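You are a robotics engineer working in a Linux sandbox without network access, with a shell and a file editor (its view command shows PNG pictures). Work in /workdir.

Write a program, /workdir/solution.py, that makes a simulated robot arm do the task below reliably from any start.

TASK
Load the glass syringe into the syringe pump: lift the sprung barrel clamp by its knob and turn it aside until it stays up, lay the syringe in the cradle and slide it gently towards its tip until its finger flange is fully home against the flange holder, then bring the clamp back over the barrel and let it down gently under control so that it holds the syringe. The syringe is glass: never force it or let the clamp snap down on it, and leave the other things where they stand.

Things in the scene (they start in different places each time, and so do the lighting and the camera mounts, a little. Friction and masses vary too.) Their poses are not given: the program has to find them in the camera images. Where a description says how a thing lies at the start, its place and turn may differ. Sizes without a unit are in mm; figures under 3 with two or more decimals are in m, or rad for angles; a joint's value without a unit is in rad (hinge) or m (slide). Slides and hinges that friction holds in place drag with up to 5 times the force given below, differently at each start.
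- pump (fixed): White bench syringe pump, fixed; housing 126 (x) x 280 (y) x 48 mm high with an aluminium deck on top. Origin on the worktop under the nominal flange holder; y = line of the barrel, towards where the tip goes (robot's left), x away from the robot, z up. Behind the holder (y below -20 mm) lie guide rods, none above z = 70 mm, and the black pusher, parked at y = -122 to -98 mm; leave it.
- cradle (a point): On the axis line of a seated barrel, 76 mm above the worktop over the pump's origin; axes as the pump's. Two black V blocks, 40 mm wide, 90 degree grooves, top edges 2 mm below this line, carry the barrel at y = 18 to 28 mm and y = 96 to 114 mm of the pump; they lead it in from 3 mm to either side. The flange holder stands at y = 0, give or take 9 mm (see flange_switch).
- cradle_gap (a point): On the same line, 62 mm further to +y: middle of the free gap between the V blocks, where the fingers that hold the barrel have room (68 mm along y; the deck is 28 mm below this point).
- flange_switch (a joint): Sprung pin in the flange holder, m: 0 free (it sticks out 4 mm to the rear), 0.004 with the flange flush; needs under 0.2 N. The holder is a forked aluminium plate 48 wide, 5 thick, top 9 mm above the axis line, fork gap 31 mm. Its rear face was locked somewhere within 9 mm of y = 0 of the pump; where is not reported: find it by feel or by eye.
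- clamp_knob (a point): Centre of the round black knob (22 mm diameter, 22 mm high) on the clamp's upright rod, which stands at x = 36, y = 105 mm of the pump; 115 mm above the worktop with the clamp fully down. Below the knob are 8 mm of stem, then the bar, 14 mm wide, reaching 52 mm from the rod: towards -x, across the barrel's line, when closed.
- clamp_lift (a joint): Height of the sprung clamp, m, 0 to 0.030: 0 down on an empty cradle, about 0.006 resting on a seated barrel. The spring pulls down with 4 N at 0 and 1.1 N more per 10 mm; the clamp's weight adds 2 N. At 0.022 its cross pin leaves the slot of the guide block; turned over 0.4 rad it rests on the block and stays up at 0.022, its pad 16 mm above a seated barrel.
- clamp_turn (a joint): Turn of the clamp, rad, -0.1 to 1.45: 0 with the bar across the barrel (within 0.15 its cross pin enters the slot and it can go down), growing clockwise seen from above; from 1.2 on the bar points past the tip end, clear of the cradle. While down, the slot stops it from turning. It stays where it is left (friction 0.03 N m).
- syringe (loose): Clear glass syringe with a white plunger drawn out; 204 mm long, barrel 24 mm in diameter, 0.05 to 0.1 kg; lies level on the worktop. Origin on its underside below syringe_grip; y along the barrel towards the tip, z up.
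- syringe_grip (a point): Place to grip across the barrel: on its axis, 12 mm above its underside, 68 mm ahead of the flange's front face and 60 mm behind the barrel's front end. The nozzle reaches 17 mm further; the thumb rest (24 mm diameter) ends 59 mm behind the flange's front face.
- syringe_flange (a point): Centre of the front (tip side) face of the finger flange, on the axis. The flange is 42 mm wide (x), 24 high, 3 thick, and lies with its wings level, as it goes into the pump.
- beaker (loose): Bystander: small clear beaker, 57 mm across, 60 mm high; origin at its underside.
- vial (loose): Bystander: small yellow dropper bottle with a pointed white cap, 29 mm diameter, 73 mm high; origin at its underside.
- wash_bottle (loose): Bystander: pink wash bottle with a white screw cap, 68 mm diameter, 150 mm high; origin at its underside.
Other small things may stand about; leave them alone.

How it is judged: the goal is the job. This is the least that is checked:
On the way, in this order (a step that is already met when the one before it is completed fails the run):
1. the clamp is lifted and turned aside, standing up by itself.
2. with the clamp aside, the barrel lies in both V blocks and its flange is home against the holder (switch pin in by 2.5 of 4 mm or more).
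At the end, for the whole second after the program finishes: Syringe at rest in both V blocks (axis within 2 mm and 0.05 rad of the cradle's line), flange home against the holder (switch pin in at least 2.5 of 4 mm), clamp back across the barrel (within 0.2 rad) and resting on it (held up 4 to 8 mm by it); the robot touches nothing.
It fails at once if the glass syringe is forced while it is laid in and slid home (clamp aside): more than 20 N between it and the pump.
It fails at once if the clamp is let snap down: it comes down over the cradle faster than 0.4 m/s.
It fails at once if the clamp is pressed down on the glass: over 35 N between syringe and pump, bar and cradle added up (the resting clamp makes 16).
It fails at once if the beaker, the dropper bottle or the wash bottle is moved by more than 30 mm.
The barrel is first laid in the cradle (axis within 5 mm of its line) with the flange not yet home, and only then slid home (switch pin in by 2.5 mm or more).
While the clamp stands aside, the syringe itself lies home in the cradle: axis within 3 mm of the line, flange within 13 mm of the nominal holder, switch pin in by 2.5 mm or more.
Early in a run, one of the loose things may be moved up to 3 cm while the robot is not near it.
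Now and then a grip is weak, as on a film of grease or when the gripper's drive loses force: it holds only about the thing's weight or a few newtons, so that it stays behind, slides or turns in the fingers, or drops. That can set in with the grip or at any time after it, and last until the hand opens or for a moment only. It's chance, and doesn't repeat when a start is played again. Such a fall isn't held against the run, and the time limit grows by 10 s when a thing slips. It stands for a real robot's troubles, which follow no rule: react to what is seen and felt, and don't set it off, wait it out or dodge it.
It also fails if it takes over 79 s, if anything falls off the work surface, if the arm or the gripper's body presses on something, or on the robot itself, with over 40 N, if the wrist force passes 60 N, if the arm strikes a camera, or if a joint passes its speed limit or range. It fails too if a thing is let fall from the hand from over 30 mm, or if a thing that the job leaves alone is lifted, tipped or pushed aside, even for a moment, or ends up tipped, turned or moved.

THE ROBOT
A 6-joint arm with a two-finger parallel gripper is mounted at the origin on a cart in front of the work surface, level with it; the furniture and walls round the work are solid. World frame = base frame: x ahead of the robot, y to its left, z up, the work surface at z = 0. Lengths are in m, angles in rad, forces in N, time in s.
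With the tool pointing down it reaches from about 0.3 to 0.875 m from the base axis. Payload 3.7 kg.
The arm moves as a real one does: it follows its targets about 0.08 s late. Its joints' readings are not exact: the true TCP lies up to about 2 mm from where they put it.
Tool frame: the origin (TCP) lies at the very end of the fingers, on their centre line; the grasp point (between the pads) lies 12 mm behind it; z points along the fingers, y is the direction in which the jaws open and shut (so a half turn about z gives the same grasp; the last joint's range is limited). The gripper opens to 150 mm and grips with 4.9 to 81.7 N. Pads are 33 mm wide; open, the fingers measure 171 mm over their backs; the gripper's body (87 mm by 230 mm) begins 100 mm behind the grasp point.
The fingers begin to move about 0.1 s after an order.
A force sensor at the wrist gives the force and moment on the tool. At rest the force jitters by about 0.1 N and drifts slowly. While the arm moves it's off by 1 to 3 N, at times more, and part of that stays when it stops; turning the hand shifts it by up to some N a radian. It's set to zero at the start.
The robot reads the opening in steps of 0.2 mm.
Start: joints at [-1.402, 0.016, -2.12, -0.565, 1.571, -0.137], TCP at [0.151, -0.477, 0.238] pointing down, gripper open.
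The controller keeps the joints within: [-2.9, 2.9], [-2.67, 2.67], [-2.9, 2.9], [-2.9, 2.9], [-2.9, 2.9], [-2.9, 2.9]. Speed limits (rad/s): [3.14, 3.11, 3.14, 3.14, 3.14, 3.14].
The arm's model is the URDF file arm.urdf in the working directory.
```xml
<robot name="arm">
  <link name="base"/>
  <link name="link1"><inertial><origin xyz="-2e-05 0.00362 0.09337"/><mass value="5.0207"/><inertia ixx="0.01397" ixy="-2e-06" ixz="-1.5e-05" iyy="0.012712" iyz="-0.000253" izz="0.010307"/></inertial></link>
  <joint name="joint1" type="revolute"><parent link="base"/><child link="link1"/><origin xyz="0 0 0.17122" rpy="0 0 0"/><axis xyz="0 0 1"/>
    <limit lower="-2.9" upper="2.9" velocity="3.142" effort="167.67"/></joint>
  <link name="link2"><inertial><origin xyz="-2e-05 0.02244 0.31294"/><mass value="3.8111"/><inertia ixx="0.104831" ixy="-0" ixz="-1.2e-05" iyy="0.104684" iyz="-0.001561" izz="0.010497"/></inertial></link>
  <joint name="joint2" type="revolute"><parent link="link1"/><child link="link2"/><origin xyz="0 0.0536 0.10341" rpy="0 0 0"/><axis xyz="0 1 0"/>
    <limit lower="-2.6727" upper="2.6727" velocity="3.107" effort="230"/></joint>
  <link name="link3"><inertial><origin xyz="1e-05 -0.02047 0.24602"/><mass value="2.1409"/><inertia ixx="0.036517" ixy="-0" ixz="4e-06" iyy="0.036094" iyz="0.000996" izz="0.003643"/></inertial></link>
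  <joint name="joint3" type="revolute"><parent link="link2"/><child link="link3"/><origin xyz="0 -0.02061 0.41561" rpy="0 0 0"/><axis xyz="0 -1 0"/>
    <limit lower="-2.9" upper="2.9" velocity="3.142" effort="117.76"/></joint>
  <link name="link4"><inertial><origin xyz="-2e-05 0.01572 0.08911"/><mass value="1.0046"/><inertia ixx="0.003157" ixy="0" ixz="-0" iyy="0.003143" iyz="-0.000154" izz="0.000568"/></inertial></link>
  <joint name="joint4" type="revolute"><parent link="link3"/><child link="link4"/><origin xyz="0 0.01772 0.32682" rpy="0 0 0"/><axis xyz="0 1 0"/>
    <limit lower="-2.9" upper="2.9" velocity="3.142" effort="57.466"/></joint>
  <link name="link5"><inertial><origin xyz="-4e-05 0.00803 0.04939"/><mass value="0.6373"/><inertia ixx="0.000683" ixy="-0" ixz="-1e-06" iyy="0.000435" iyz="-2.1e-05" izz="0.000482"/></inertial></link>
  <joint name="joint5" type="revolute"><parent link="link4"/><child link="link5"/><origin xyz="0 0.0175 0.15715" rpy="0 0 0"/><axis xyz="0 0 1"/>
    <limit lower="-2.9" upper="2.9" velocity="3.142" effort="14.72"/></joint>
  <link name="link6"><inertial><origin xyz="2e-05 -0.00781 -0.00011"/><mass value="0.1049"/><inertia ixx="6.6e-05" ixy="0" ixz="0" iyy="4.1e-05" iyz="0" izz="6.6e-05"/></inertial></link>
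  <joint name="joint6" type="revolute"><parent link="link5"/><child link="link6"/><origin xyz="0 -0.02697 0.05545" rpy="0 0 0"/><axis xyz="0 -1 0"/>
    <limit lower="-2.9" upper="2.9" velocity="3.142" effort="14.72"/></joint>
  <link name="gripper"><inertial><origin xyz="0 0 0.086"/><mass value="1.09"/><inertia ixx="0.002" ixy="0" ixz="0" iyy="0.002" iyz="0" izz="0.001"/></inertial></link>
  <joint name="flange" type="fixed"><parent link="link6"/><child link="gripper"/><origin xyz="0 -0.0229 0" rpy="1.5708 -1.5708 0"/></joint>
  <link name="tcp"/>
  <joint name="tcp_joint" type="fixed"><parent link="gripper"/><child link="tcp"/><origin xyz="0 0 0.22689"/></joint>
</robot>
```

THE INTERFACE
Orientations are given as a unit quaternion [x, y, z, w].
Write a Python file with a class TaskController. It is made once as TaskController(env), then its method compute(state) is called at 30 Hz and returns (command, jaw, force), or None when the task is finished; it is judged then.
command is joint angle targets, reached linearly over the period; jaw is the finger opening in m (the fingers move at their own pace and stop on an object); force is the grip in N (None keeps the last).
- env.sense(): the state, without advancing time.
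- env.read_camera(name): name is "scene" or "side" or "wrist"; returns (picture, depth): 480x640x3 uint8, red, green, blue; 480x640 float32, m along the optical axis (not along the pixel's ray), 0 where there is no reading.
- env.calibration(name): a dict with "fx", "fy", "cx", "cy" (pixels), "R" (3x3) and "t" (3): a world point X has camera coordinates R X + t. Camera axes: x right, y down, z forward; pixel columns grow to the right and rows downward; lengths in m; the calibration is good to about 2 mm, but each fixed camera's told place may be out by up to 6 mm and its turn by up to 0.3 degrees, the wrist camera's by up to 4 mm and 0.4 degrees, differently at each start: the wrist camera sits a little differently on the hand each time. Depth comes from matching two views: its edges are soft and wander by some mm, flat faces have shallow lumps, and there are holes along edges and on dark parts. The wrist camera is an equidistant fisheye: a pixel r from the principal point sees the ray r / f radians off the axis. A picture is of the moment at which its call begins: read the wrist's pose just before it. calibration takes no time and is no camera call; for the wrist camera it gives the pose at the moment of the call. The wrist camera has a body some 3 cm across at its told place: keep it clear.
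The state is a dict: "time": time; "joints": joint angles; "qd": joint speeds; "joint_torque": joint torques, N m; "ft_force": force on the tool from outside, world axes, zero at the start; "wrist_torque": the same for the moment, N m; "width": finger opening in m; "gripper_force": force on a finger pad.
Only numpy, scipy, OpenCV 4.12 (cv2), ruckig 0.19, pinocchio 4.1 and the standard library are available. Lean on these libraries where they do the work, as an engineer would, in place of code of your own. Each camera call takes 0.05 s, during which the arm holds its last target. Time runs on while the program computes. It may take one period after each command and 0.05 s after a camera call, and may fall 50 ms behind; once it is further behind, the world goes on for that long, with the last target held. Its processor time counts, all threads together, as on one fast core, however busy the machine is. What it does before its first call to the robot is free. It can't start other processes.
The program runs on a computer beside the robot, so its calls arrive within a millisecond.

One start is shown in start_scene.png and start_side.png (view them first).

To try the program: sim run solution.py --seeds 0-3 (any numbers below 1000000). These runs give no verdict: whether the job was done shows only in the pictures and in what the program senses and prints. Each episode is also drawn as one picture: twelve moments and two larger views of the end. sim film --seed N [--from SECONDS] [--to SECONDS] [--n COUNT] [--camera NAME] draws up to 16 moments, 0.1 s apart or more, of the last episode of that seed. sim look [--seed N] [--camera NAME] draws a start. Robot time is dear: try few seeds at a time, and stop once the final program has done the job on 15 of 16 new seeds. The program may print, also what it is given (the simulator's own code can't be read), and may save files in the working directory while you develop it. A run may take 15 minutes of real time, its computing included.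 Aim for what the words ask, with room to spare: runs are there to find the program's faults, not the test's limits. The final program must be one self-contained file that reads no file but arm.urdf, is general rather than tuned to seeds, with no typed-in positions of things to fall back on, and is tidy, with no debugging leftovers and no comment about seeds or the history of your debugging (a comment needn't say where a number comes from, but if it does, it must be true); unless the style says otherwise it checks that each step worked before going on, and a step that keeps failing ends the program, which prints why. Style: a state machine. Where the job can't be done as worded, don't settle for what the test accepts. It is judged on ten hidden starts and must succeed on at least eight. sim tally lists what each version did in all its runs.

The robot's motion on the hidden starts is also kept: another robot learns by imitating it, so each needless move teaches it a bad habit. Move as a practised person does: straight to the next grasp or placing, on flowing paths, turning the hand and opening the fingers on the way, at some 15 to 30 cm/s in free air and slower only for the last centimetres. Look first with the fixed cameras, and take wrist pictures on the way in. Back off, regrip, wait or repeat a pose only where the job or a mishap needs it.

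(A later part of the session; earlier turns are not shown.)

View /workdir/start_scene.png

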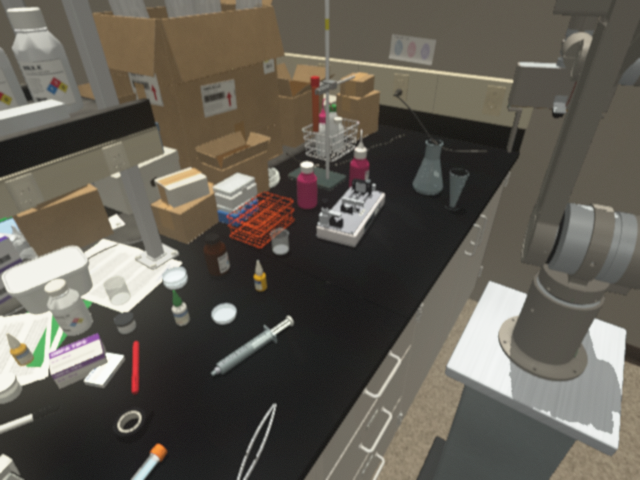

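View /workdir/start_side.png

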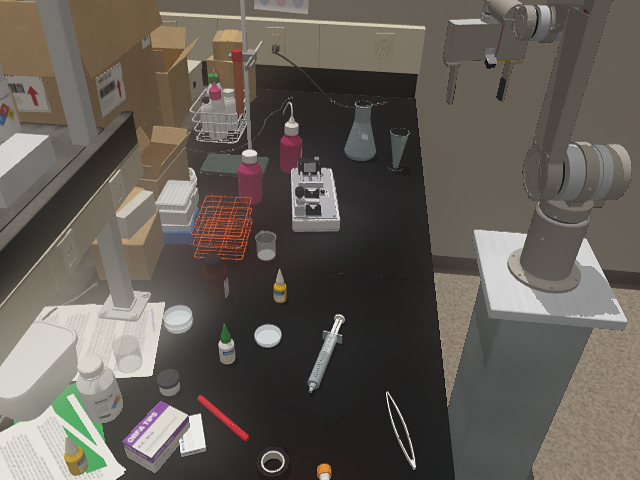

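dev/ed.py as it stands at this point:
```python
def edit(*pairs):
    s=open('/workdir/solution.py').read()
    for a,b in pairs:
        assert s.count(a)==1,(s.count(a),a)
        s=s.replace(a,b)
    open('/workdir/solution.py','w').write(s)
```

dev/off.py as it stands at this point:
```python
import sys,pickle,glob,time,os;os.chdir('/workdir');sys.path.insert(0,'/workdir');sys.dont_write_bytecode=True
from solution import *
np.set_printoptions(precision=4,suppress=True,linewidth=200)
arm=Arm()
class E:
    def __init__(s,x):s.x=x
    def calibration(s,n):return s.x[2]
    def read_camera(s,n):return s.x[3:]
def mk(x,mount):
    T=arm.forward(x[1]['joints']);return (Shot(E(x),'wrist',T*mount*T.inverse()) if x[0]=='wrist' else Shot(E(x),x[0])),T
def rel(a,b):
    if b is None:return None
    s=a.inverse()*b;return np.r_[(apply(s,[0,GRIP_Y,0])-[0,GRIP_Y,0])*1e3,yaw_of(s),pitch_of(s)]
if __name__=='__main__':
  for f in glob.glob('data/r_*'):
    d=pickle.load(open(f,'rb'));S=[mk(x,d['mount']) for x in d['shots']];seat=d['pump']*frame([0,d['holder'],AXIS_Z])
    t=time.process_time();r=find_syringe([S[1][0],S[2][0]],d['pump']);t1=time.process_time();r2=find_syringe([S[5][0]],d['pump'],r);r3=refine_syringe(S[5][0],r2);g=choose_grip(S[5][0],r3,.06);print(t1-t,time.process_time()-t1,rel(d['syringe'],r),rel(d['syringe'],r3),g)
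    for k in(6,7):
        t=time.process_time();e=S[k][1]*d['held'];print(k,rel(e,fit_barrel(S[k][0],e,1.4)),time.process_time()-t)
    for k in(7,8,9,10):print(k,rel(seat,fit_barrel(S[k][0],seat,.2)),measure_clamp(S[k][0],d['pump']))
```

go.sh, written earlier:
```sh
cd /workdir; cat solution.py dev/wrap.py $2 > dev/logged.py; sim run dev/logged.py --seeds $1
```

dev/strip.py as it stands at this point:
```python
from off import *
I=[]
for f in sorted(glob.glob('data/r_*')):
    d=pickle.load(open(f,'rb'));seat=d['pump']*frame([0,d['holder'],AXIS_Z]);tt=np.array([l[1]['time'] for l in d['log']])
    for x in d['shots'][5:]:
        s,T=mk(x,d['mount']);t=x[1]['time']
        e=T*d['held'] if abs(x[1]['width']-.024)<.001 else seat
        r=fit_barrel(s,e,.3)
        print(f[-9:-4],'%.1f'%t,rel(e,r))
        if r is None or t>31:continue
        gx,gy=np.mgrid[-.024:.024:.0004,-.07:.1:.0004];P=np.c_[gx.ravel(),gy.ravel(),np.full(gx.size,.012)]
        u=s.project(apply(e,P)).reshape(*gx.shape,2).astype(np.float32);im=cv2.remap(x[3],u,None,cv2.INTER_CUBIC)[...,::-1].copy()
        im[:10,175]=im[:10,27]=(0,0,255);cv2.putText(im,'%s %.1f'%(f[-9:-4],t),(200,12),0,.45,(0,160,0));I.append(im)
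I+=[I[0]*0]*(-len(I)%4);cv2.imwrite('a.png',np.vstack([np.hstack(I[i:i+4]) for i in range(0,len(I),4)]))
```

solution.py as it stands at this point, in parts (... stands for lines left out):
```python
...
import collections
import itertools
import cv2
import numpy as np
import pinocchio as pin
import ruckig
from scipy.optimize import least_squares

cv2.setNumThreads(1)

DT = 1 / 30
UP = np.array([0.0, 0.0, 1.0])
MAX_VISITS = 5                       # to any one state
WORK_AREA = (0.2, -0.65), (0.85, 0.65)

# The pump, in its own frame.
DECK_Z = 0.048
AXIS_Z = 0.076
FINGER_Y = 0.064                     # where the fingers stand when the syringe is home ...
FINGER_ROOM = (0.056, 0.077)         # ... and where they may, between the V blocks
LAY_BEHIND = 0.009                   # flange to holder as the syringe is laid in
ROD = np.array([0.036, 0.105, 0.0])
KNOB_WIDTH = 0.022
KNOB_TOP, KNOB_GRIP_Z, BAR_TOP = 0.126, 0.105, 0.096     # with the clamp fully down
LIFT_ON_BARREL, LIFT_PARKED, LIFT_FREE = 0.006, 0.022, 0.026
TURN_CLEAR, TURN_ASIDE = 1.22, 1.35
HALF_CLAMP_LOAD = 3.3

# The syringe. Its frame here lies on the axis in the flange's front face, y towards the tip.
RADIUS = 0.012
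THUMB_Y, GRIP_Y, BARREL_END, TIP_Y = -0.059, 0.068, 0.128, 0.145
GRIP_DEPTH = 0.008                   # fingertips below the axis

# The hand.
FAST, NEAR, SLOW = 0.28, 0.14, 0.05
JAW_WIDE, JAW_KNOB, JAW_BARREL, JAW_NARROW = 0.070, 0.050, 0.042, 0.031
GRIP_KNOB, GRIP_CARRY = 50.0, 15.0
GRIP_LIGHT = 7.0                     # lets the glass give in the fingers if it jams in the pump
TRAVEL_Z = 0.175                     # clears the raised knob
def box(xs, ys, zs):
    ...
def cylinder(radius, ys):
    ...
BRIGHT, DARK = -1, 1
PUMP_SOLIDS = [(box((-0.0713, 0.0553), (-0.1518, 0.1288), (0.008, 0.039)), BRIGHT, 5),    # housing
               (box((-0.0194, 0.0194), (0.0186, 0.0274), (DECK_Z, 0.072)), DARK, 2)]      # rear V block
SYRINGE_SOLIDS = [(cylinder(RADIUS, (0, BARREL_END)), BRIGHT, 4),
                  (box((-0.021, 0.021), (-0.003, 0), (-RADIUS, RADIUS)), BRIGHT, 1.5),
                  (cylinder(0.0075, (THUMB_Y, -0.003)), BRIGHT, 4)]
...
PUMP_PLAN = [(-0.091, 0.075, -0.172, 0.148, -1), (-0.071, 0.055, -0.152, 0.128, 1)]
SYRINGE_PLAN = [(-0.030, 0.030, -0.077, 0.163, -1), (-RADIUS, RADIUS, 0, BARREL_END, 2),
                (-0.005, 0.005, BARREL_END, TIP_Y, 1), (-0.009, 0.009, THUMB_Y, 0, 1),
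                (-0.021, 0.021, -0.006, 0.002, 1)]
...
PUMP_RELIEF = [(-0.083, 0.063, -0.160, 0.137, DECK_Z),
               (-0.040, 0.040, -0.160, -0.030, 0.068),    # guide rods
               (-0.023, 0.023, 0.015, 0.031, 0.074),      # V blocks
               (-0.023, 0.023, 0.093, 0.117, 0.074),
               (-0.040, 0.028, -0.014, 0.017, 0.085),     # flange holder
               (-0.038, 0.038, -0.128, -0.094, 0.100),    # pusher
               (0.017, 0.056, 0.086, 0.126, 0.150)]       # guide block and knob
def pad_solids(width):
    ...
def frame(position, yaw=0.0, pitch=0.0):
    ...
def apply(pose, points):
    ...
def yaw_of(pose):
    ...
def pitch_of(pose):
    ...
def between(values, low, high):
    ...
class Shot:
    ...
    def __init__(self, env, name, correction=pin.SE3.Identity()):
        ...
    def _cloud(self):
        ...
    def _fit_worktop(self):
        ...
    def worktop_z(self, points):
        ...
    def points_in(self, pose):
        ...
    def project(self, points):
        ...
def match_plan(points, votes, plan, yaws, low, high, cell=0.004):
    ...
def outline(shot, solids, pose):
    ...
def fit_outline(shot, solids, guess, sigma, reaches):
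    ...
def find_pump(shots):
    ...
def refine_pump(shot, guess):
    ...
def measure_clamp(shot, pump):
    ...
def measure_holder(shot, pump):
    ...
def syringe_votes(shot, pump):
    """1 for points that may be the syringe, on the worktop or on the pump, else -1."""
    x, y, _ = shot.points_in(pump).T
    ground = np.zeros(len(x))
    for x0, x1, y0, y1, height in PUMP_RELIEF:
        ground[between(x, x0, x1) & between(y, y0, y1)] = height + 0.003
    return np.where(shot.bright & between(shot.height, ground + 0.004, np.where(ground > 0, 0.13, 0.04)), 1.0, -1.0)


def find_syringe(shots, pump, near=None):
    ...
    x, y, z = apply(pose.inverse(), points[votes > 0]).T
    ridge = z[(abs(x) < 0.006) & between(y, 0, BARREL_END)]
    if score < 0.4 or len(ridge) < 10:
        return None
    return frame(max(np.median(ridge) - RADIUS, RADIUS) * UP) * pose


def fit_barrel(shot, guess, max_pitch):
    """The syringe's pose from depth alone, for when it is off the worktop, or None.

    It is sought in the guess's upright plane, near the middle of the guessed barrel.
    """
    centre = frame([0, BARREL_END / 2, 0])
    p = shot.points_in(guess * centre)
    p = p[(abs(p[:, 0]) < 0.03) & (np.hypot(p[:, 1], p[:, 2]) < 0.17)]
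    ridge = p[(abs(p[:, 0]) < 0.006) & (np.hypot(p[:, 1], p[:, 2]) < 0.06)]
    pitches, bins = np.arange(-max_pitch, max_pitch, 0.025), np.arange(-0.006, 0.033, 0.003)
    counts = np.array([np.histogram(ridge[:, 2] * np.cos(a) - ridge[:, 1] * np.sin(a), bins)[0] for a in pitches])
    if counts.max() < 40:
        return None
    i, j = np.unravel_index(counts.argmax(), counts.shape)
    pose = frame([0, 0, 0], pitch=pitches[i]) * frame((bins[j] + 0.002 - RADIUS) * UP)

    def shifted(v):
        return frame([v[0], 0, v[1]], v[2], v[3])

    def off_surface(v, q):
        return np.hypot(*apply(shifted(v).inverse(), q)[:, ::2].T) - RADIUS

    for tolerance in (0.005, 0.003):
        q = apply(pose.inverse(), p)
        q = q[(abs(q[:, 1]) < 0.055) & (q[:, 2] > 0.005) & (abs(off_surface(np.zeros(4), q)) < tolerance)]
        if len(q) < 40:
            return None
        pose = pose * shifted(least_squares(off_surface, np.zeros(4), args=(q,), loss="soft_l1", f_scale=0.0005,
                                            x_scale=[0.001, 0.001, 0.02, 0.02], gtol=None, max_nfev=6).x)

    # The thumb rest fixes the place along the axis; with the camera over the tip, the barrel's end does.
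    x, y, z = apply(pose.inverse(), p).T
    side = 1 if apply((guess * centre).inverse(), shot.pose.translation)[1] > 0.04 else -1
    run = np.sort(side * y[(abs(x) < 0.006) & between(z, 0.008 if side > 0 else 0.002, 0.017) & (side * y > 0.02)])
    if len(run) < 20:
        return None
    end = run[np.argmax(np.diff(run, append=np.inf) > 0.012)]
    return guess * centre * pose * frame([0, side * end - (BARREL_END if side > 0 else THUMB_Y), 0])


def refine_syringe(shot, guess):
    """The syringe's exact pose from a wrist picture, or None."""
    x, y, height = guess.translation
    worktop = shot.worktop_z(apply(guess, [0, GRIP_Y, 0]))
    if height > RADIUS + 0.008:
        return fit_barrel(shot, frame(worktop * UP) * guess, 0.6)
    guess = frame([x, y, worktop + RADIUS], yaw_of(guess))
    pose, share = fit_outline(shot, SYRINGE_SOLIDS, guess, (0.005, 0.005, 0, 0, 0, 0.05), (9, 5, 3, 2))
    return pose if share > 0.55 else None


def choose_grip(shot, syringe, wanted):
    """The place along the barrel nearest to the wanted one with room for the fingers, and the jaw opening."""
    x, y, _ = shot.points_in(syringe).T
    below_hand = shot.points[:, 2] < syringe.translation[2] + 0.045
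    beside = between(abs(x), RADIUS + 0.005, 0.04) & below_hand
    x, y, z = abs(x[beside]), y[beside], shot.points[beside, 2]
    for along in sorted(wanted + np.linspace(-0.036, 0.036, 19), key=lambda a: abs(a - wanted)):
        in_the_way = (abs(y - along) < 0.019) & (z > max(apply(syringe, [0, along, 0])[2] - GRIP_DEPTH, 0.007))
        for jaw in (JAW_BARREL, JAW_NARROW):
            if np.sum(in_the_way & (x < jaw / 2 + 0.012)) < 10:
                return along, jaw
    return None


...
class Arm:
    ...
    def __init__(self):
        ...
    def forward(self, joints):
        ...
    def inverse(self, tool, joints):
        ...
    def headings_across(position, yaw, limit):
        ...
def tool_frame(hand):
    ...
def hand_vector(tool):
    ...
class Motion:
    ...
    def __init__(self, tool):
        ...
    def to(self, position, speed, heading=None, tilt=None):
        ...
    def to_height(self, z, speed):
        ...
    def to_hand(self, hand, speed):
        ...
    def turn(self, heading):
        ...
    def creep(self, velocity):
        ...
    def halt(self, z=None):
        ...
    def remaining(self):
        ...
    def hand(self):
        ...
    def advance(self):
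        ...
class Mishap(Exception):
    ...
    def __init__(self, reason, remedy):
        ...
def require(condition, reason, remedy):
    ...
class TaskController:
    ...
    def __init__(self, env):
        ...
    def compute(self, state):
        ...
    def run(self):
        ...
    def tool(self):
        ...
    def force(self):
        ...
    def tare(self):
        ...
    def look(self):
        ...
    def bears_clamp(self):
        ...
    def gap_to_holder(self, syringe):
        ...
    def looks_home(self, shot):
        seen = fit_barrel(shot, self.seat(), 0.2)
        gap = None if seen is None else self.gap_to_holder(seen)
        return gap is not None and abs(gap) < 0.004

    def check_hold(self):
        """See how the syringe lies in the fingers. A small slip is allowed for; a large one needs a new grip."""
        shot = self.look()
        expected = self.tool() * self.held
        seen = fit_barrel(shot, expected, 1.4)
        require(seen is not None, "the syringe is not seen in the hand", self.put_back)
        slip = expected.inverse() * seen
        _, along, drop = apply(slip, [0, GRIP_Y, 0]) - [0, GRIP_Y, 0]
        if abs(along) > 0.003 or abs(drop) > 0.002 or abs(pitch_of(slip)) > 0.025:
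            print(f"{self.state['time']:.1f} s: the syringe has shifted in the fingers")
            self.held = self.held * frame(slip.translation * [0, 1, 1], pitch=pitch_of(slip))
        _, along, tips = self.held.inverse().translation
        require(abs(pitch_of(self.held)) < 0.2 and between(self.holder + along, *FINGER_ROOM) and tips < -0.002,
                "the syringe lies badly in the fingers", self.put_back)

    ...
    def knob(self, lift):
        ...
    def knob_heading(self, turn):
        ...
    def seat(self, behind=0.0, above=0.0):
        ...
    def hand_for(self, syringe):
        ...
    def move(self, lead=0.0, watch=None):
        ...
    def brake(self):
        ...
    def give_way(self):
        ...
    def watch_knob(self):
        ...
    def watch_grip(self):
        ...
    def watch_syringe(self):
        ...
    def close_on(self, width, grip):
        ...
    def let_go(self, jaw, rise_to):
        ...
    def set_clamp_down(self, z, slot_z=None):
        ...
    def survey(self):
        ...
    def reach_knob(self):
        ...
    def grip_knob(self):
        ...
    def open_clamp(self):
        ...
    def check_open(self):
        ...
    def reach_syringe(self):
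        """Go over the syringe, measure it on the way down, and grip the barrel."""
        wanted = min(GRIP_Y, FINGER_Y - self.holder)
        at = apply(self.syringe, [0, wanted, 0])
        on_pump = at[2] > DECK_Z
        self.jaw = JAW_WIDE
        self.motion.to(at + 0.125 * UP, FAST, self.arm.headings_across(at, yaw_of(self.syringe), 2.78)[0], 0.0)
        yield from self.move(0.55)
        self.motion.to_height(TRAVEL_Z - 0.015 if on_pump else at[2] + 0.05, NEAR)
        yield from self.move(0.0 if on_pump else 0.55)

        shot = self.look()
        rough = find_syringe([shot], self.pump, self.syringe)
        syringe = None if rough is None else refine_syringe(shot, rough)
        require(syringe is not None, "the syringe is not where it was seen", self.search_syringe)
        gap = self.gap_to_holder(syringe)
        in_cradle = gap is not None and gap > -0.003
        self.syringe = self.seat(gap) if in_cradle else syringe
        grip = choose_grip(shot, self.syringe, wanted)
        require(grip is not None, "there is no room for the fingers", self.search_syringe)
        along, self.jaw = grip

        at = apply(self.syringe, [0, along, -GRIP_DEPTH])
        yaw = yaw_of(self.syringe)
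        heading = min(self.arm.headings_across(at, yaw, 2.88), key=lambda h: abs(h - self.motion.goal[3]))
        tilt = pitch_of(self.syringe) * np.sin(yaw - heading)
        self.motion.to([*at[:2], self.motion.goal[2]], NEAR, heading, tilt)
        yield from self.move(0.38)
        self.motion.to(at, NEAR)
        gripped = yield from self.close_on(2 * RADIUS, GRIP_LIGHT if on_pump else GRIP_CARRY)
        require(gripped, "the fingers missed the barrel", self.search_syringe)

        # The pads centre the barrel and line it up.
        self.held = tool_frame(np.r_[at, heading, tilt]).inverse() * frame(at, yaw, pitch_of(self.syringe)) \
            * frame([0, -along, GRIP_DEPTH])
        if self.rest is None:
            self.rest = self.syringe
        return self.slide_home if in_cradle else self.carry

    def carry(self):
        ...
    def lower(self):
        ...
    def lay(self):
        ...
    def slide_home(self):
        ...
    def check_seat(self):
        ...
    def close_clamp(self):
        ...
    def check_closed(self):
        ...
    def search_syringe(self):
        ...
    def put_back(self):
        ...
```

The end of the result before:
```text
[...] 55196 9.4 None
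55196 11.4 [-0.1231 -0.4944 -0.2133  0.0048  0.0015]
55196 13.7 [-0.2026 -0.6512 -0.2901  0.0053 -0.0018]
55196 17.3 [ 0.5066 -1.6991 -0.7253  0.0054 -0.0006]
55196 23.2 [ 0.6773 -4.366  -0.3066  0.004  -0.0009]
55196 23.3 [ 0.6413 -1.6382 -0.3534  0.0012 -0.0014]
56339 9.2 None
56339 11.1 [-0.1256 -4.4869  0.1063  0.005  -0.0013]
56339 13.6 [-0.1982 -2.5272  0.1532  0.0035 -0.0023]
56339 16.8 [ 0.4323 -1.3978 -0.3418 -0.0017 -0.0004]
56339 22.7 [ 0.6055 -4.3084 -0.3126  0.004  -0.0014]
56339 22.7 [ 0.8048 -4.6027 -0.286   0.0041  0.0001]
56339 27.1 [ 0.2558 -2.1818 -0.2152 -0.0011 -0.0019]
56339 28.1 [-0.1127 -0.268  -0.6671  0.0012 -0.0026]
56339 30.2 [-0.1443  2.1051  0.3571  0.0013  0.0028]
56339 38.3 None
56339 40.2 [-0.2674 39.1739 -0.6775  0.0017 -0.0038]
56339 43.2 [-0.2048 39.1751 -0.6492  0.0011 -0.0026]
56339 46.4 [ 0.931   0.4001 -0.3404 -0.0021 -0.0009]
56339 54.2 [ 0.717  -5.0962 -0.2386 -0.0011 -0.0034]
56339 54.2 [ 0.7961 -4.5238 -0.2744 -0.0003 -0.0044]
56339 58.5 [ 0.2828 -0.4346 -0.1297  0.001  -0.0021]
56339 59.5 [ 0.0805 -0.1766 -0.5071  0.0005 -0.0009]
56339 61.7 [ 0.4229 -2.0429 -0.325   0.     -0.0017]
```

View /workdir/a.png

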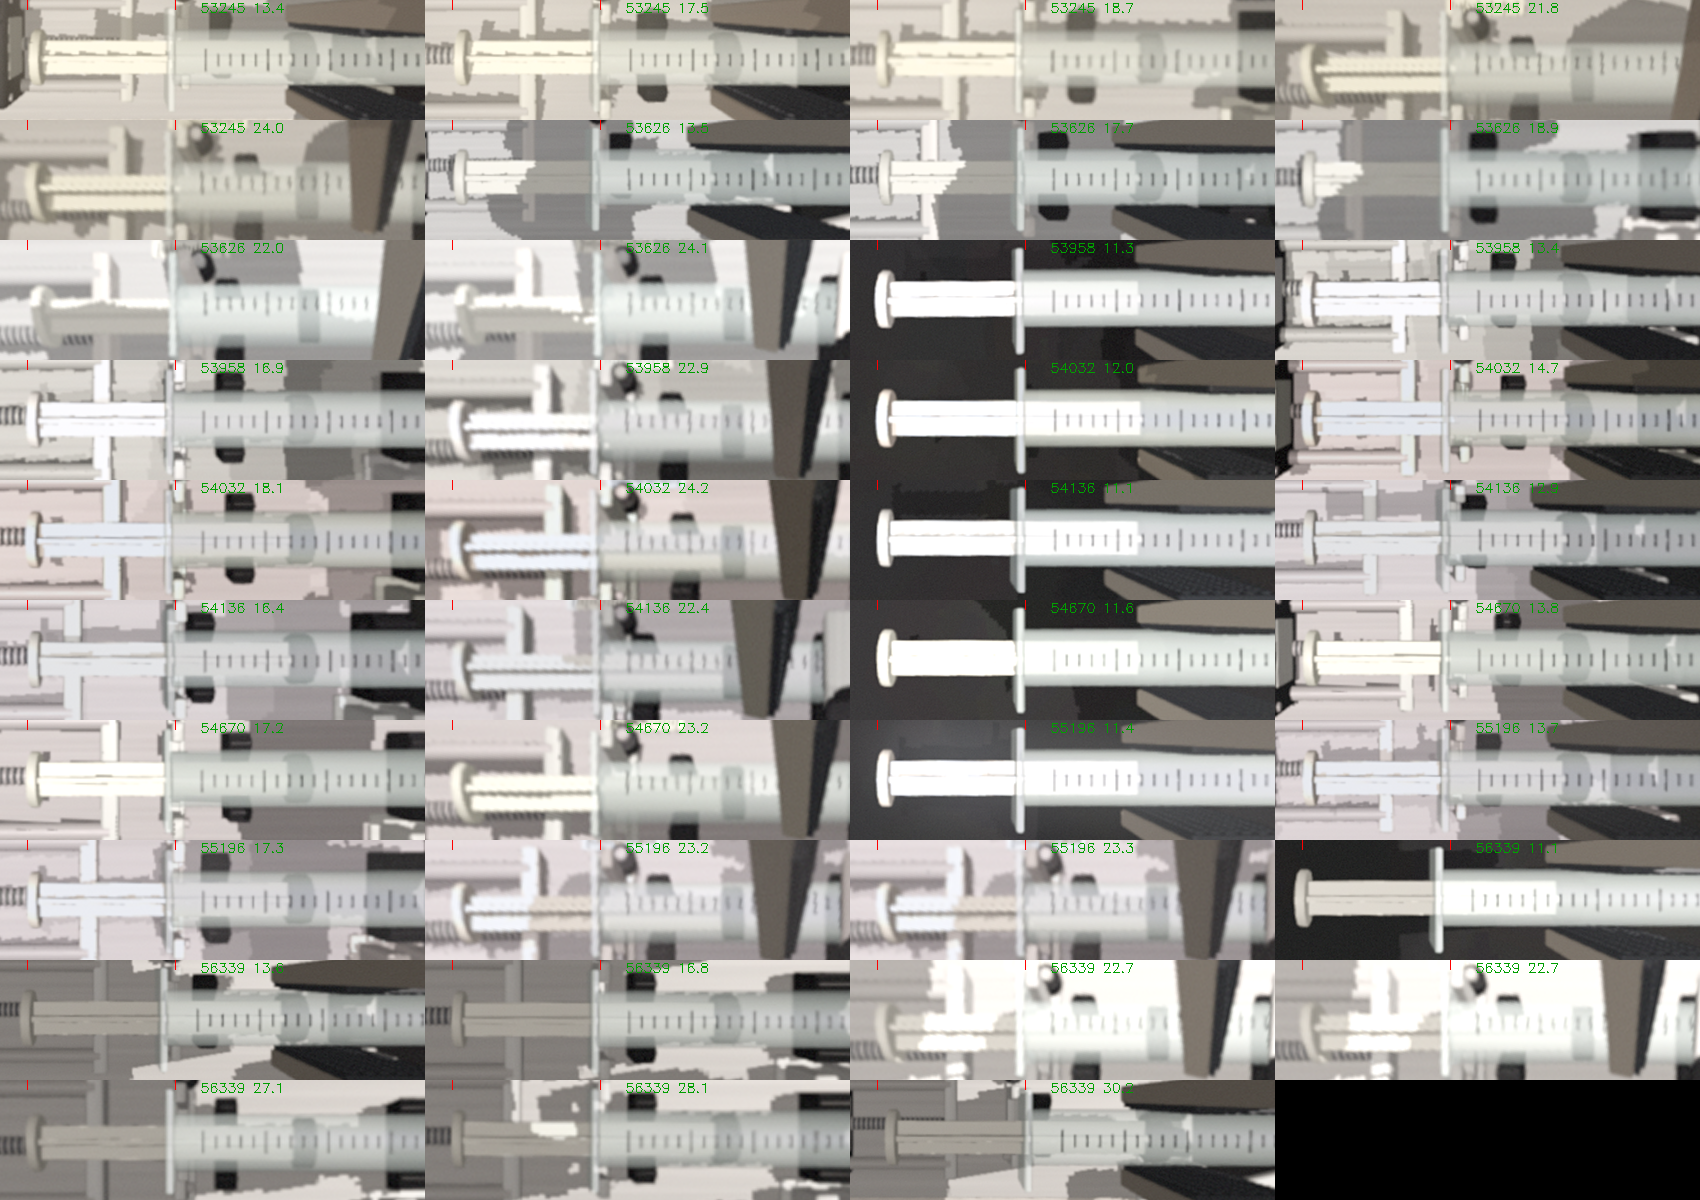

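```bash
cd /workdir/dev; python - <<'E'
from ed import edit
s=open('../solution.py').read()
a=s.index("\n    # The thumb rest fixes");b=s.index("def refine_syringe")
edit((s[a:b],'''    pose = match_profile(apply(pose.inverse(), p), guess * centre * pose)
    return None if pose is None else match_marks(shot, pose)


'''),
("def fit_barrel(",'''def match_profile(points, axis):
    """Slide the syringe along an axis, either way round, until its top fits the points (given in the axis's frame)."""
    x, y, z = points.T
    top = (abs(x) < 0.003) & (z < RADIUS + 0.004)
    y, z = y[top], np.clip(z[top], 0, RADIUS)
    if len(y) < 30:
        return None
    shifts = np.arange(-0.13, 0.13, 0.001)
    misfit = np.array([abs(np.interp(way * (y - shifts[:, None]), *SYRINGE_PROFILE.T) - z).mean(1) for way in (1, -1)])
    reverse, i = np.unravel_index(misfit.argmin(), misfit.shape)
    return axis * frame([0, shifts[i], 0], np.pi * reverse) if misfit.min() < 0.002 else None


def match_marks(shot, syringe):
    """Correct the syringe's place along and roll about its axis by the barrel's scale, if that shows."""
    step, reach = 0.00025, 16
    rolls = np.linspace(-1.2, 1.2, 25)
    roll, y = np.meshgrid(rolls, np.arange(0, BARREL_END, step), indexing="ij")
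    skin = np.stack([RADIUS * np.sin(roll), y, RADIUS * np.cos(roll)], -1)
    pixels = shot.project(apply(syringe, skin.reshape(-1, 3))).reshape(*y.shape, 2).astype(np.float32)
    unrolled = cv2.remap(shot.grey, pixels, None, cv2.INTER_CUBIC, borderMode=cv2.BORDER_REPLICATE)
    lines = cv2.morphologyEx(unrolled, cv2.MORPH_BLACKHAT, np.ones((1, 13), np.uint8))
    lines = cv2.blur(np.sqrt(lines), (3, 5))
    marks = np.round(MARKS / step).astype(int) + np.arange(-reach, reach + 1)[:, None]
    blanks = (marks[:, 1:] + marks[:, :-1]) // 2
    before_first = 2 * marks[:, 0] - marks[:, 1]
    score = lines[:, marks].mean(2) - lines[:, blanks].mean(2) + 0.15 * (lines[:, marks[:, 0]] - lines[:, before_first])
    score *= 1 - 0.25 * np.linspace(-1, 1, 2 * reach + 1) ** 2
    i, j = np.unravel_index(score.argmax(), score.shape)
    if score.max() < 0.8:
        return syringe
    return syringe * pin.exp6(np.array([0, (j - reach) * step, 0, 0, rolls[i], 0]))


def fit_barrel('''),
("from depth alone, for when","in depth, for when"),
("GRIP_DEPTH = 0.008 ",'''SYRINGE_PROFILE = np.array([(THUMB_Y - 0.001, 0), (THUMB_Y + 0.001, 0.010), (THUMB_Y + 0.005, 0.0075),
                            (-0.005, 0.0075), (-0.001, RADIUS), (BARREL_END - 0.002, RADIUS),
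                            (BARREL_END + 0.004, 0.005), (TIP_Y, 0)])      # (y, radius), edges soft as in depth
MARKS = 0.012 + 0.005 * np.arange(21)                                      # y of the lines of the scale
GRIP_DEPTH = 0.008 '''),
('''        require(abs(pitch_of(self.held)) < 0.2 and between(self.holder + along, *FINGER_ROOM) and tips < -0.002,
''','''        level = abs(pitch_of(self.held)) < 0.2 and abs(slip.rotation[0, 2]) < 0.35
        require(level and between(self.holder + along, *FINGER_ROOM) and tips < -0.002,
'''),
("abs(along) > 0.003","abs(along) > 0.002"),
("abs(gap) < 0.004","abs(gap) < 0.003"),
('''else -1."""''','''0 for the pump's tall parts, else -1."""'''),
('''    return np.where(shot.bright & between(shot.height, ground + 0.004, np.where(ground > 0, 0.13, 0.04)), 1.0, -1.0)
''','''    likely = shot.bright & between(shot.height, ground + 0.004, np.where(ground > 0, 0.13, 0.04))
    return np.where(likely, 1.0, between(shot.height, AXIS_Z, ground + 0.004) - 1.0)
'''))
s=open('strip.py').read()
s=s.replace("        print(f[-9:-4],'%.1f'%t,rel(e,r))","""        if r is None: continue
        r2=None
        if e is seat:
            r2=find_syringe([s],d['pump'],seat); r2=r2 and refine_syringe(s,r2)
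        print(f[-9:-4],'%.1f'%t,rel(e,r),'roll %.2f'%(e.inverse()*r).rotation[0,2],rel(e,r2),r2 and choose_grip(s,r2,.064-d['holder']))""")
open('strip.py','w').write(s)
E
OMP_NUM_THREADS=1 python strip.py
```

```text
53245 13.4 [-0.3392  0.2499 -0.2698  0.0028 -0.001 ] roll -0.00 None None
53245 17.5 [-0.2647 -0.     -0.25    0.0034  0.0026] roll 0.00 None None
53245 18.7 [-0.1625 -1.     -0.719   0.0001  0.0001] roll 0.10 [-0.1575 -1.1166 -0.7134  0.0006  0.0002] (np.float64(0.06692361934764518), 0.042)
53245 21.8 [  0.5996 -13.5126  -0.4913   3.1399   0.0017] roll -0.00 [  0.6075 -13.4406  -0.4905   3.1407   0.0019] (np.float64(0.06692361934764518), 0.042)
53245 24.0 [ 0.2889 -1.2499 -0.3993  0.0025  0.0008] roll 0.00 [ 0.2286 -1.2188 -0.4173  0.0034  0.001 ] (np.float64(0.06692361934764518), 0.042)
53626 13.5 [-0.3756 -0.5    -1.02    0.0001  0.0003] roll 0.00 None None
53626 17.7 [-0.3768 -0.5    -1.0076  0.0017  0.001 ] roll 0.00 None None
53626 18.9 [-0.4119 -0.7501 -0.9883  0.004  -0.0005] roll -0.00 [-0.4042 -0.8551 -0.9798  0.0036  0.0001] (np.float64(0.05772619801172663), 0.042)
53626 22.0 [  0.8915 -12.25    -1.0592  -3.1415   0.0027] roll 0.00 [  0.8768 -12.3747  -1.0512  -3.1402   0.0015] (np.float64(0.05772619801172663), 0.031)
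53626 24.1 [ 0.8021 -0.5    -0.9177  0.0004 -0.0018] roll -0.00 [ 0.7843 -0.3307 -0.9223 -0.     -0.0021] (np.float64(0.05772619801172663), 0.042)
53958 11.3 [-0.0887 -0.4906  0.3782  0.0078  0.0009] roll 0.00 None None
53958 13.4 [-0.0969 -0.5003  0.3037  0.0065  0.002 ] roll 0.00 None None
53958 16.9 [ 0.3012 -0.5001 -0.0732  0.0035  0.0021] roll 0.00 [ 0.3033 -0.5373 -0.0833  0.0027  0.0021] None
53958 22.9 [-0.1207 -1.2446  0.2205  0.0085 -0.0014] roll 0.00 [-0.1078 -1.25    0.1961  0.0083 -0.0021] (np.float64(0.06708813701900512), 0.042)
54032 12.0 [-0.0548 -0.0144  0.5453  0.0006  0.0001] roll -0.00 None None
54032 14.7 [ 0.0064 -0.0134  0.49   -0.0014  0.0001] roll 0.00 None None
54032 18.1 [ 0.4648 -0.7501 -0.205   0.0043 -0.0002] roll -0.00 [ 0.4539 -0.8069 -0.22    0.0039 -0.0002] None
54032 24.2 [ 0.4567 -1.2564 -0.2646 -0.0061 -0.0041] roll -0.00 [ 0.4536 -1.2832 -0.2648 -0.006  -0.0039] (np.float64(0.07112535072717385), 0.042)
54136 11.1 [-0.1061 -0.0031 -0.1368 -0.0015 -0.0015] roll 0.00 None None
54136 12.9 [-0.1117 -0.     -0.1625  0.0018 -0.0005] roll -0.00 None None
54136 16.4 [ 0.2339 -0.     -0.2583  0.0044 -0.0006] roll -0.00 [ 0.2323  0.1242 -0.2566  0.0041 -0.0009] None
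54136 22.4 [  0.2538 -12.2501  -0.1425   3.1373   0.0033] roll 0.00 [  0.2603 -12.35    -0.1379   3.1386   0.0023] (np.float64(0.059000000000000004), 0.042)
54670 11.6 [-0.2406 -0.5    -0.3924  0.0021 -0.0005] roll -0.00 None None
54670 13.8 [-0.1252 -0.25   -0.5034 -0.0014 -0.0008] roll 0.00 None None
54670 17.2 [ 0.0156 -1.25   -0.6653  0.0025 -0.0011] roll -0.00 [ 0.0171 -1.3035 -0.6612  0.0029 -0.0009] None
54670 23.2 [ 0.1471 -1.25   -0.3336  0.0054 -0.0001] roll -0.00 [ 0.1775 -1.1837 -0.3685  0.0007 -0.0019] (np.float64(0.07013282140766541), 0.042)
55196 11.4 [-0.1231 -0.5001 -0.2133  0.0048  0.0015] roll 0.00 None None
55196 13.7 [-0.2035 -0.5001 -0.2904  0.0053 -0.0018] roll -0.00 None None
55196 17.3 [ 0.5014 -0.75   -0.7258  0.0054 -0.0006] roll -0.00 [ 0.5042 -0.6533 -0.7305  0.0061 -0.0004] None
55196 23.2 [ 0.6638 -0.9999 -0.3098  0.004  -0.0009] roll -0.00 [ 0.6646 -1.0537 -0.2522  0.0048  0.0013] (np.float64(0.06133356760800461), 0.042)
55196 23.3 [ 0.6405 -1.     -0.3543  0.0012 -0.0014] roll -0.00 [ 0.6386 -1.1527 -0.314   0.0009 -0.0009] (np.float64(0.06133356760800461), 0.042)
56339 11.1 [-0.133  -3.      0.1043  0.005  -0.0013] roll -0.00 None None
56339 13.6 [-0.1957 -3.246   0.1549  0.0035 -0.0023] roll 0.00 None None
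56339 16.8 [ 0.4342 -0.25   -0.3423 -0.0017 -0.0004] roll 0.00 [ 0.4338 -0.1635 -0.3478 -0.0019 -0.0007] None
56339 22.7 [ 0.5922 -1.0001 -0.3172  0.004  -0.0014] roll -0.00 [ 0.5647 -0.8927 -0.3464  0.0054 -0.0028] (np.float64(0.061463050982687305), 0.042)
56339 22.7 [ 0.79   -0.9999 -0.2857  0.0041  0.0001] roll 0.00 [ 0.7989 -0.8983 -0.2827  0.0041  0.0002] (np.float64(0.061463050982687305), 0.042)
56339 27.1 [ 0.2574 -0.75   -0.2179 -0.0011 -0.0019] roll 0.00 [ 0.2536 -0.8113 -0.2252 -0.0012 -0.0012] (np.float64(0.061463050982687305), 0.042)
56339 28.1 [-0.1124 -0.5    -0.6665  0.0012 -0.0026] roll 0.10 [-0.1172 -0.417  -0.6674  0.0016 -0.0021] (np.float64(0.061463050982687305), 0.042)
56339 30.2 [-0.1451  2.7585  0.3589  0.0013  0.0028] roll 0.00 None None
56339 40.2 [ -0.1782 -12.75    -0.478   -3.1399   0.0038] roll -0.00 None None
56339 43.2 [ -0.146  -12.75    -0.5126  -3.1405   0.0026] roll -0.00 None None
56339 46.4 [ 0.9285 -0.75   -0.3394 -0.0021 -0.0009] roll 0.00 [ 0.9428 -0.6173 -0.3382 -0.0026 -0.0017] None
56339 54.2 [ 0.7216 -1.     -0.2526 -0.0011 -0.0034] roll -0.00 [ 0.7017 -0.958  -0.2526 -0.0022 -0.0048] (np.float64(0.061463050982687305), 0.042)
56339 54.2 [ 0.7971 -1.0001 -0.2898 -0.0003 -0.0044] roll 0.00 [ 0.7611 -0.8989 -0.2813  0.001  -0.004 ] (np.float64(0.0574630509826873), 0.042)
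56339 58.5 [ 0.2831 -0.7532 -0.1291  0.001  -0.0021] roll 0.00 [ 0.2948 -0.748  -0.133  -0.0011 -0.0017] (np.float64(0.061463050982687305), 0.042)
56339 59.5 [ 0.0806 -0.5    -0.5068  0.0005 -0.0009] roll -0.00 [ 0.0662 -0.504  -0.509   0.0016 -0.0006] (np.float64(0.061463050982687305), 0.042)
56339 61.7 [ 0.4229 -0.25   -0.3281  0.     -0.0017] roll 0.10 [ 0.4261 -0.1896 -0.3291  0.0008 -0.0017] None
```

```bash
cd /workdir/dev; cat > prof.py <<'E'
from off import *
for f in sorted(glob.glob('data/r_*'))[3:]:
    d=pickle.load(open(f,'rb'));seat=d['pump']*frame([0,d['holder'],AXIS_Z])
    for x in d['shots'][-2:]:
        s,T=mk(x,d['mount']);X,y,z=s.points_in(seat).T
        print(' '.join('%4.0f'%(np.median(z[m])*1e3) if (m:=(abs(X)<.003)&(abs(y-c)<.002)&(z<.016)).any() else '   .' for c in np.r_[np.arange(-.08,.012,.004),np.arange(.12,.165,.004)]))
print(' '.join('%4.0f'%(c*1e3) for c in np.r_[np.arange(-.08,.012,.004),np.arange(.12,.165,.004)]))
E
python prof.py
```

```text
 -16  -15  -15  -15   -0   11    7    2    4    4    4    3    3    3    3    2    3    3    4    9   12   12   12   12   11    8    6    4    3    1   -5   -8    .    .    .
 -16  -16  -14    .    0    9    6    5    5    5    3    5    5    6    2   -7    3    5    6   11   12   12   12   14   11    9    5    4    1   -1  -65  -76  -77  -76  -76
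 -15  -16  -15  -15  -15    2   11    3    5    4    3    4    5    6    5    4    3    2    4    7   12   12   12   11   11   11    7    5    3    2   -3    .    .    .    .
 -15  -16  -15   -9    2   10    7    3    5    4    3   -7    1   -6    2    1  -13    3    5   11   12   12   11   11   11    7    5  -17    1    1  -76  -77  -76  -76    .
 -15  -15  -16  -16  -11    9    7    4    3    4    2    3    4    3    5    4    4    4    4   10   11   11   11   11   11    7    5    3    2   -0  -11  -13  -17    .    .
 -16  -16  -13    .    2    6    3    3    4    4    4    3    3    5    3    3    2    5    4   10   12   11   12   13   11    6    5    3    0  -12  -67  -77  -76  -76  -77
 -16  -15  -13   -7  -11    7    7    5    5    5    3    6    3    3    2    3    2    4    5    9   12   12   11   11   11    7    5    2   -0  -75  -75  -76  -76  -77  -76
 -15  -15  -12   -7    .    9    6    3    3    3    4    5    4    5    3    3    2    4    6   11   11   12   12   12   11    6    4    3    1  -77  -76  -76  -76  -75  -76
 -16  -15  -16  -15  -13    8   10    2    4    4    4    3    3    3    3    2    3    2    4    7   12   11   12   11   12   10    6    3    1   -2   -2    .  -18    .    .
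 -15  -15  -15  -15  -12    9    9    3    3    5    3    2    4    5    5    4    5    4    5    7   12   12   11   12   11   11    6    5    3    2    .   -9  -10  -18  -23
 -80  -76  -72  -68  -64  -60  -56  -52  -48  -44  -40  -36  -32  -28  -24  -20  -16  -12   -8   -4    0    4    8  120  124  128  132  136  140  144  148  152  156  160  164
```

```bash
cd /workdir/dev; python - <<'E'
from ed import edit
s=open('../solution.py').read()
a=s.index("SYRINGE_PROFILE =");b=s.index("MARKS =")
edit((s[a:b],'''SYRINGE_PROFILE = np.array([(-0.062, 0), (-0.058, 0.010), (-0.052, 0.004), (-0.006, 0.004), (-0.002, RADIUS),
                            (0.125, RADIUS), (0.130, 0.006), (TIP_Y, 0)])  # (y, z) of its top as depth shows it
'''),
('''def match_profile(points, axis):
    """Slide the syringe along an axis, either way round, until''','''def match_profile(points, axis, either_way):
    """Slide the syringe along an axis until'''),
("- z).mean(1) for way in (1, -1)])","- z).mean(1)\n                       for way in ((1, -1) if either_way else (1,))])"),
("guess * centre * pose)\n","guess * centre * pose, either_way)\n"),
("def fit_barrel(shot, guess, max_pitch)","def fit_barrel(shot, guess, max_pitch, either_way=False)"),
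("guess, 0.6)","guess, 0.6, either_way=True)"),
("def choose_grip(shot, syringe, wanted):","def choose_grip(shot, syringe, wanted):"),
('''        gap = self.gap_to_holder(syringe)
''','''        reversed_ = syringe.rotation[:, 1] @ self.syringe.rotation[:, 1] < 0
        self.syringe = syringe
        require(not reversed_, "the syringe lies the other way round", self.reach_syringe)
        gap = self.gap_to_holder(syringe)
'''),
("        self.syringe = self.seat(gap) if in_cradle else syringe\n","        if in_cradle:\n            self.syringe = self.seat(gap)\n"),
("MARKS = 0.012 +","MARKS = 0.0115 +"),("np.arange(21)  ","np.arange(21) "),
("MAX_VISITS = 5","MAX_VISITS = 6"))
E
OMP_NUM_THREADS=1 python strip.py | cut -c1-125 | awk 'NR%1==0' | grep -E "3\.1[34]|None$" | head -30; cd ..; rm data/r_*; bash dev/go.sh 8-15 | grep -v drawn
```

```text
53245 13.4 [-0.3406  0.7499 -0.2703  0.0028 -0.001 ] roll -0.00 None None
53245 17.5 [-0.2673  0.75   -0.248   0.0034  0.0026] roll 0.00 None None
53626 13.5 [-0.3757  0.     -1.0199  0.0001  0.0003] roll 0.00 None None
53626 17.7 [-0.3776 -0.     -1.0071  0.0017  0.001 ] roll 0.00 None None
53958 11.3 [-0.0926  0.0093  0.3787  0.0078  0.0009] roll 0.00 None None
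53958 13.4 [-0.1001 -0.0003  0.3047  0.0065  0.002 ] roll 0.00 None None
53958 16.9 [ 0.2994 -0.0001 -0.0722  0.0035  0.0021] roll 0.00 [ 0.3019 -0.0373 -0.0822  0.0027  0.0021] None
54032 12.0 [-0.0551  0.4856  0.5454  0.0006  0.0001] roll -0.00 None None
54032 14.7 [ 0.0071  0.4866  0.4901 -0.0014  0.0001] roll 0.00 None None
54032 18.1 [ 0.4627 -0.2501 -0.2051  0.0043 -0.0002] roll -0.00 [ 0.452  -0.3069 -0.2201  0.0039 -0.0002] None
54136 11.1 [-0.1054  0.4969 -0.1376 -0.0015 -0.0015] roll 0.00 None None
54136 12.9 [-0.1126  0.5    -0.1627  0.0018 -0.0005] roll -0.00 None None
54136 16.4 [ 0.2317  0.5    -0.2586  0.0044 -0.0006] roll -0.00 [ 0.2302  0.6242 -0.257   0.0041 -0.0009] None
54670 11.6 [-0.2416 -0.     -0.3926  0.0021 -0.0005] roll -0.00 None None
54670 13.8 [-0.1248  0.     -0.5036 -0.0014 -0.0008] roll 0.00 None None
54670 17.2 [ 0.0143 -0.75   -0.6659  0.0025 -0.0011] roll -0.00 [ 0.0157 -0.8035 -0.6617  0.0029 -0.0009] None
55196 11.4 [-0.1255 -0.0001 -0.2126  0.0048  0.0015] roll 0.00 None None
55196 13.7 [-0.2061 -0.0001 -0.2913  0.0053 -0.0018] roll -0.00 None None
55196 17.3 [ 0.4987 -0.25   -0.7261  0.0054 -0.0006] roll -0.00 [ 0.5011 -0.1533 -0.7307  0.0061 -0.0004] None
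56339 11.1 [-0.1355 -2.5     0.1036  0.005  -0.0013] roll -0.00 None None
56339 13.6 [-0.1974 -2.746   0.1537  0.0035 -0.0023] roll 0.00 None None
56339 16.8 [ 0.4351  0.25   -0.3425 -0.0017 -0.0004] roll 0.00 [ 0.4347  0.3365 -0.3482 -0.0019 -0.0007] None
56339 30.2 [-0.1458  3.2585  0.3603  0.0013  0.0028] roll 0.00 None None
56339 40.2 [-0.1997 -0.2501 -0.526   0.0017 -0.0038] roll -0.00 None None
56339 43.2 [-0.1601 -0.2501 -0.5455  0.0011 -0.0026] roll -0.00 None None
56339 46.4 [ 0.9296 -0.25   -0.3398 -0.0021 -0.0009] roll 0.00 [ 0.9441 -0.1173 -0.339  -0.0026 -0.0017] None
56339 61.7 [ 0.4229  0.25   -0.3289  0.     -0.0017] roll 0.10 [ 0.4257  0.3104 -0.3299  0.0008 -0.0017] None
seed 8: ran (24.37 s, 0.24 s of it while the program computed)
  peaks (forces smoothed over 0.04 s; joint_speed as a share of its limit): {'wrist_N': 9.74, 'joint_speed': 0.45}
  printed:
    The syringe is loaded and clamped.
    survey@0.0(0.0N) reach_knob@0.4(3.1N) grip_knob@3.1(2.4N) open_clamp@4.3(10.1N) check_open@7.0(4.3N) reach_syringe@7.6(3.0N) carry@10.6(4.8N) lower@12.8(2.7N) lay@14.0(1.6N) [ 0.3 -9.   0.1] slide_home@15.2(2.8N) [0.3 0.5 0.1] check_seat@16.4(5.3N) grip_knob@17.0(8.6N) close_clamp@18.6(10.2N) check_closed@22.1(3.1N) @23.0(1.0N)
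    clamp 0.0058 -0.032 holder 0.0071 syr [0.4415 0.2548 0.0108] -0.02 pump [ 0.5301 -0.1193 -0.0009] 0.13
    data/r_56034.pkl
seed 9: ran (24.44 s, 0.24 s of it while the program computed)
  peaks (forces smoothed over 0.04 s; joint_speed as a share of its limit): {'wrist_N': 9.54, 'joint_speed': 0.44}
  printed:
    11.4 s: the syringe has shifted in the fingers
    The syringe is loaded and clamped.
    survey@0.0(0.0N) reach_knob@0.4(3.3N) grip_knob@3.5(2.1N) open_clamp@4.7(10.3N) check_open@7.5(5.7N) reach_syringe@8.1(3.0N) carry@10.8(6.0N) lower@12.7(4.1N) lay@13.8(1.4N) [ 0.2 -9.  -0.4] slide_home@15.2(3.6N) [ 0.3  0.7 -0.5] check_seat@16.5(6.3N) grip_knob@17.1(8.9N) close_clamp@18.7(10.2N) check_closed@22.2(4.8N) @23.1(1.0N)
    clamp 0.0052 0.017 holder 0.0043 syr [0.4478 0.1957 0.0117] -0.01 pump [ 0.5895 -0.0585  0.0005] 0.12
    data/r_55979.pkl
seed 10: ran (24.07 s, 0.23 s of it while the program computed)
  peaks (forces smoothed over 0.04 s; joint_speed as a share of its limit): {'wrist_N': 9.57, 'joint_speed': 0.44}
  printed:
    The syringe is loaded and clamped.
    survey@0.0(0.0N) reach_knob@0.4(3.0N) grip_knob@2.8(1.9N) open_clamp@4.1(10.1N) check_open@6.8(4.8N) reach_syringe@7.4(3.3N) carry@10.5(4.2N) lower@12.7(2.5N) lay@13.9(1.7N) [ 0.2 -9.  -0.2] slide_home@15.2(3.9N) [ 0.2 -1.  -0.1] check_seat@16.1(5.6N) grip_knob@16.8(6.4N) close_clamp@18.3(10.0N) check_closed@21.8(4.3N) @22.7(0.3N)
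    clamp 0.0056 0.030 holder 0.0015 syr [0.5294 0.1569 0.0118] -0.04 pump [ 0.4707 -0.2255 -0.0003] -0.15
    data/r_53403.pkl
seed 11: ran (26.04 s, 0.24 s of it while the program computed)
  peaks (forces smoothed over 0.04 s; joint_speed as a share of its limit): {'wrist_N': 9.51, 'joint_speed': 0.45}
  printed:
    The syringe is loaded and clamped.
    survey@0.0(0.0N) reach_knob@0.4(4.0N) grip_knob@3.2(2.4N) open_clamp@4.5(10.4N) check_open@7.3(5.5N) reach_syringe@7.9(3.1N) carry@11.6(3.5N) lower@14.3(2.8N) lay@15.5(1.4N) [ 0.2 -9.   0.1] slide_home@16.7(3.3N) [0.4 1.4 0.1] check_seat@18.0(5.1N) grip_knob@18.7(8.8N) close_clamp@20.2(9.6N) check_closed@23.8(3.3N) @24.7(0.7N)
    clamp 0.0053 0.040 holder -0.0061 syr [0.3723 0.3071 0.0115] 0.45 pump [ 0.5851 -0.1744  0.0001] -0.20
    data/r_54971.pkl
seed 12: ran (24.05 s, 0.28 s of it while the program computed)
  peaks (forces smoothed over 0.04 s; joint_speed as a share of its limit): {'wrist_N': 9.6, 'joint_speed': 0.44}
  printed:
    The syringe is loaded and clamped.
    survey@0.0(0.0N) reach_knob@0.5(3.6N) grip_knob@2.9(2.5N) open_clamp@4.1(10.5N) check_open@6.8(3.8N) reach_syringe@7.3(3.5N) carry@10.4(4.2N) lower@12.7(3.8N) lay@13.9(1.1N) [ 0.2 -9.   0.1] slide_home@15.1(3.0N) [ 0.3 -0.3 -0. ] check_seat@16.1(5.7N) grip_knob@16.8(6.5N) close_clamp@18.3(10.0N) check_closed@21.8(3.4N) @22.7(0.4N)
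    clamp 0.0055 0.007 holder -0.0020 syr [0.551  0.2549 0.0125] 0.37 pump [ 0.4266 -0.1446  0.0004] -0.14
    data/r_55950.pkl
seed 13: ran (24.07 s, 0.23 s of it while the program computed)
  peaks (forces smoothed over 0.04 s; joint_speed as a share of its limit): {'wrist_N': 9.74, 'joint_speed': 0.45}
  printed:
    The syringe is loaded and clamped.
    survey@0.0(0.0N) reach_knob@0.4(3.7N) grip_knob@3.2(2.6N) open_clamp@4.4(10.1N) check_open@7.0(6.1N) reach_syringe@7.6(3.7N) carry@10.6(3.9N) lower@12.6(2.9N) lay@13.8(1.5N) [ 0.2 -9.   0. ] slide_home@15.0(2.9N) [ 0.3 -0.1 -0. ] check_seat@16.1(5.0N) grip_knob@16.7(8.7N) close_clamp@18.3(10.5N) check_closed@21.8(3.5N) @22.7(0.8N)
    clamp 0.0050 -0.028 holder -0.0071 syr [0.5025 0.2821 0.0127] 0.21 pump [ 0.4809 -0.0558  0.0009] -0.11
    data/r_55881.pkl
seed 14: ran (26.45 s, 0.25 s of it while the program computed)
  peaks (forces smoothed over 0.04 s; joint_speed as a share of its limit): {'wrist_N': 9.49, 'joint_speed': 0.44}
  printed:
    14.9 s: the syringe has shifted in the fingers
    The syringe is loaded and clamped.
    survey@0.0(0.0N) reach_knob@0.4(3.4N) grip_knob@3.2(2.5N) open_clamp@4.4(10.0N) check_open@7.3(5.1N) reach_syringe@7.9(3.2N) carry@11.5(3.6N) lower@14.3(2.9N) lay@15.6(1.5N) [ 0.1 -9.1 -0.9] slide_home@17.1(3.2N) [ 0.3  0.5 -0.9] check_seat@18.4(4.8N) grip_knob@19.0(3.0N) close_clamp@20.5(10.4N) check_closed@24.2(3.8N) @25.1(0.5N)
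    clamp 0.0050 -0.000 holder 0.0027 syr [0.5638 0.3445 0.0129] -0.01 pump [ 0.6062 -0.2026  0.0011] 0.16
    data/r_55550.pkl
seed 15: ran (23.89 s, 0.23 s of it while the program computed)
  peaks (forces smoothed over 0.04 s; joint_speed as a share of its limit): {'wrist_N': 9.59, 'joint_speed': 0.44}
  printed:
    11.1 s: the syringe has shifted in the fingers
    The syringe is loaded and clamped.
    survey@0.0(0.0N) reach_knob@0.4(3.5N) grip_knob@3.1(3.3N) open_clamp@4.4(10.8N) check_open@7.2(3.9N) reach_syringe@7.8(3.2N) carry@10.5(5.0N) lower@12.4(3.0N) lay@13.6(1.6N) [ 0.2 -9.  -0. ] slide_home@14.8(3.1N) [0.4 0.2 0.1] check_seat@16.0(4.9N) grip_knob@16.6(6.4N) close_clamp@18.1(10.0N) check_closed@21.6(3.1N) @22.5(1.0N)
    clamp 0.0056 -0.001 holder 0.0013 syr [0.5383 0.1825 0.0114] 0.35 pump [ 0.4734 -0.105  -0.0006] -0.20
    data/r_55364.pkl
8 run
```

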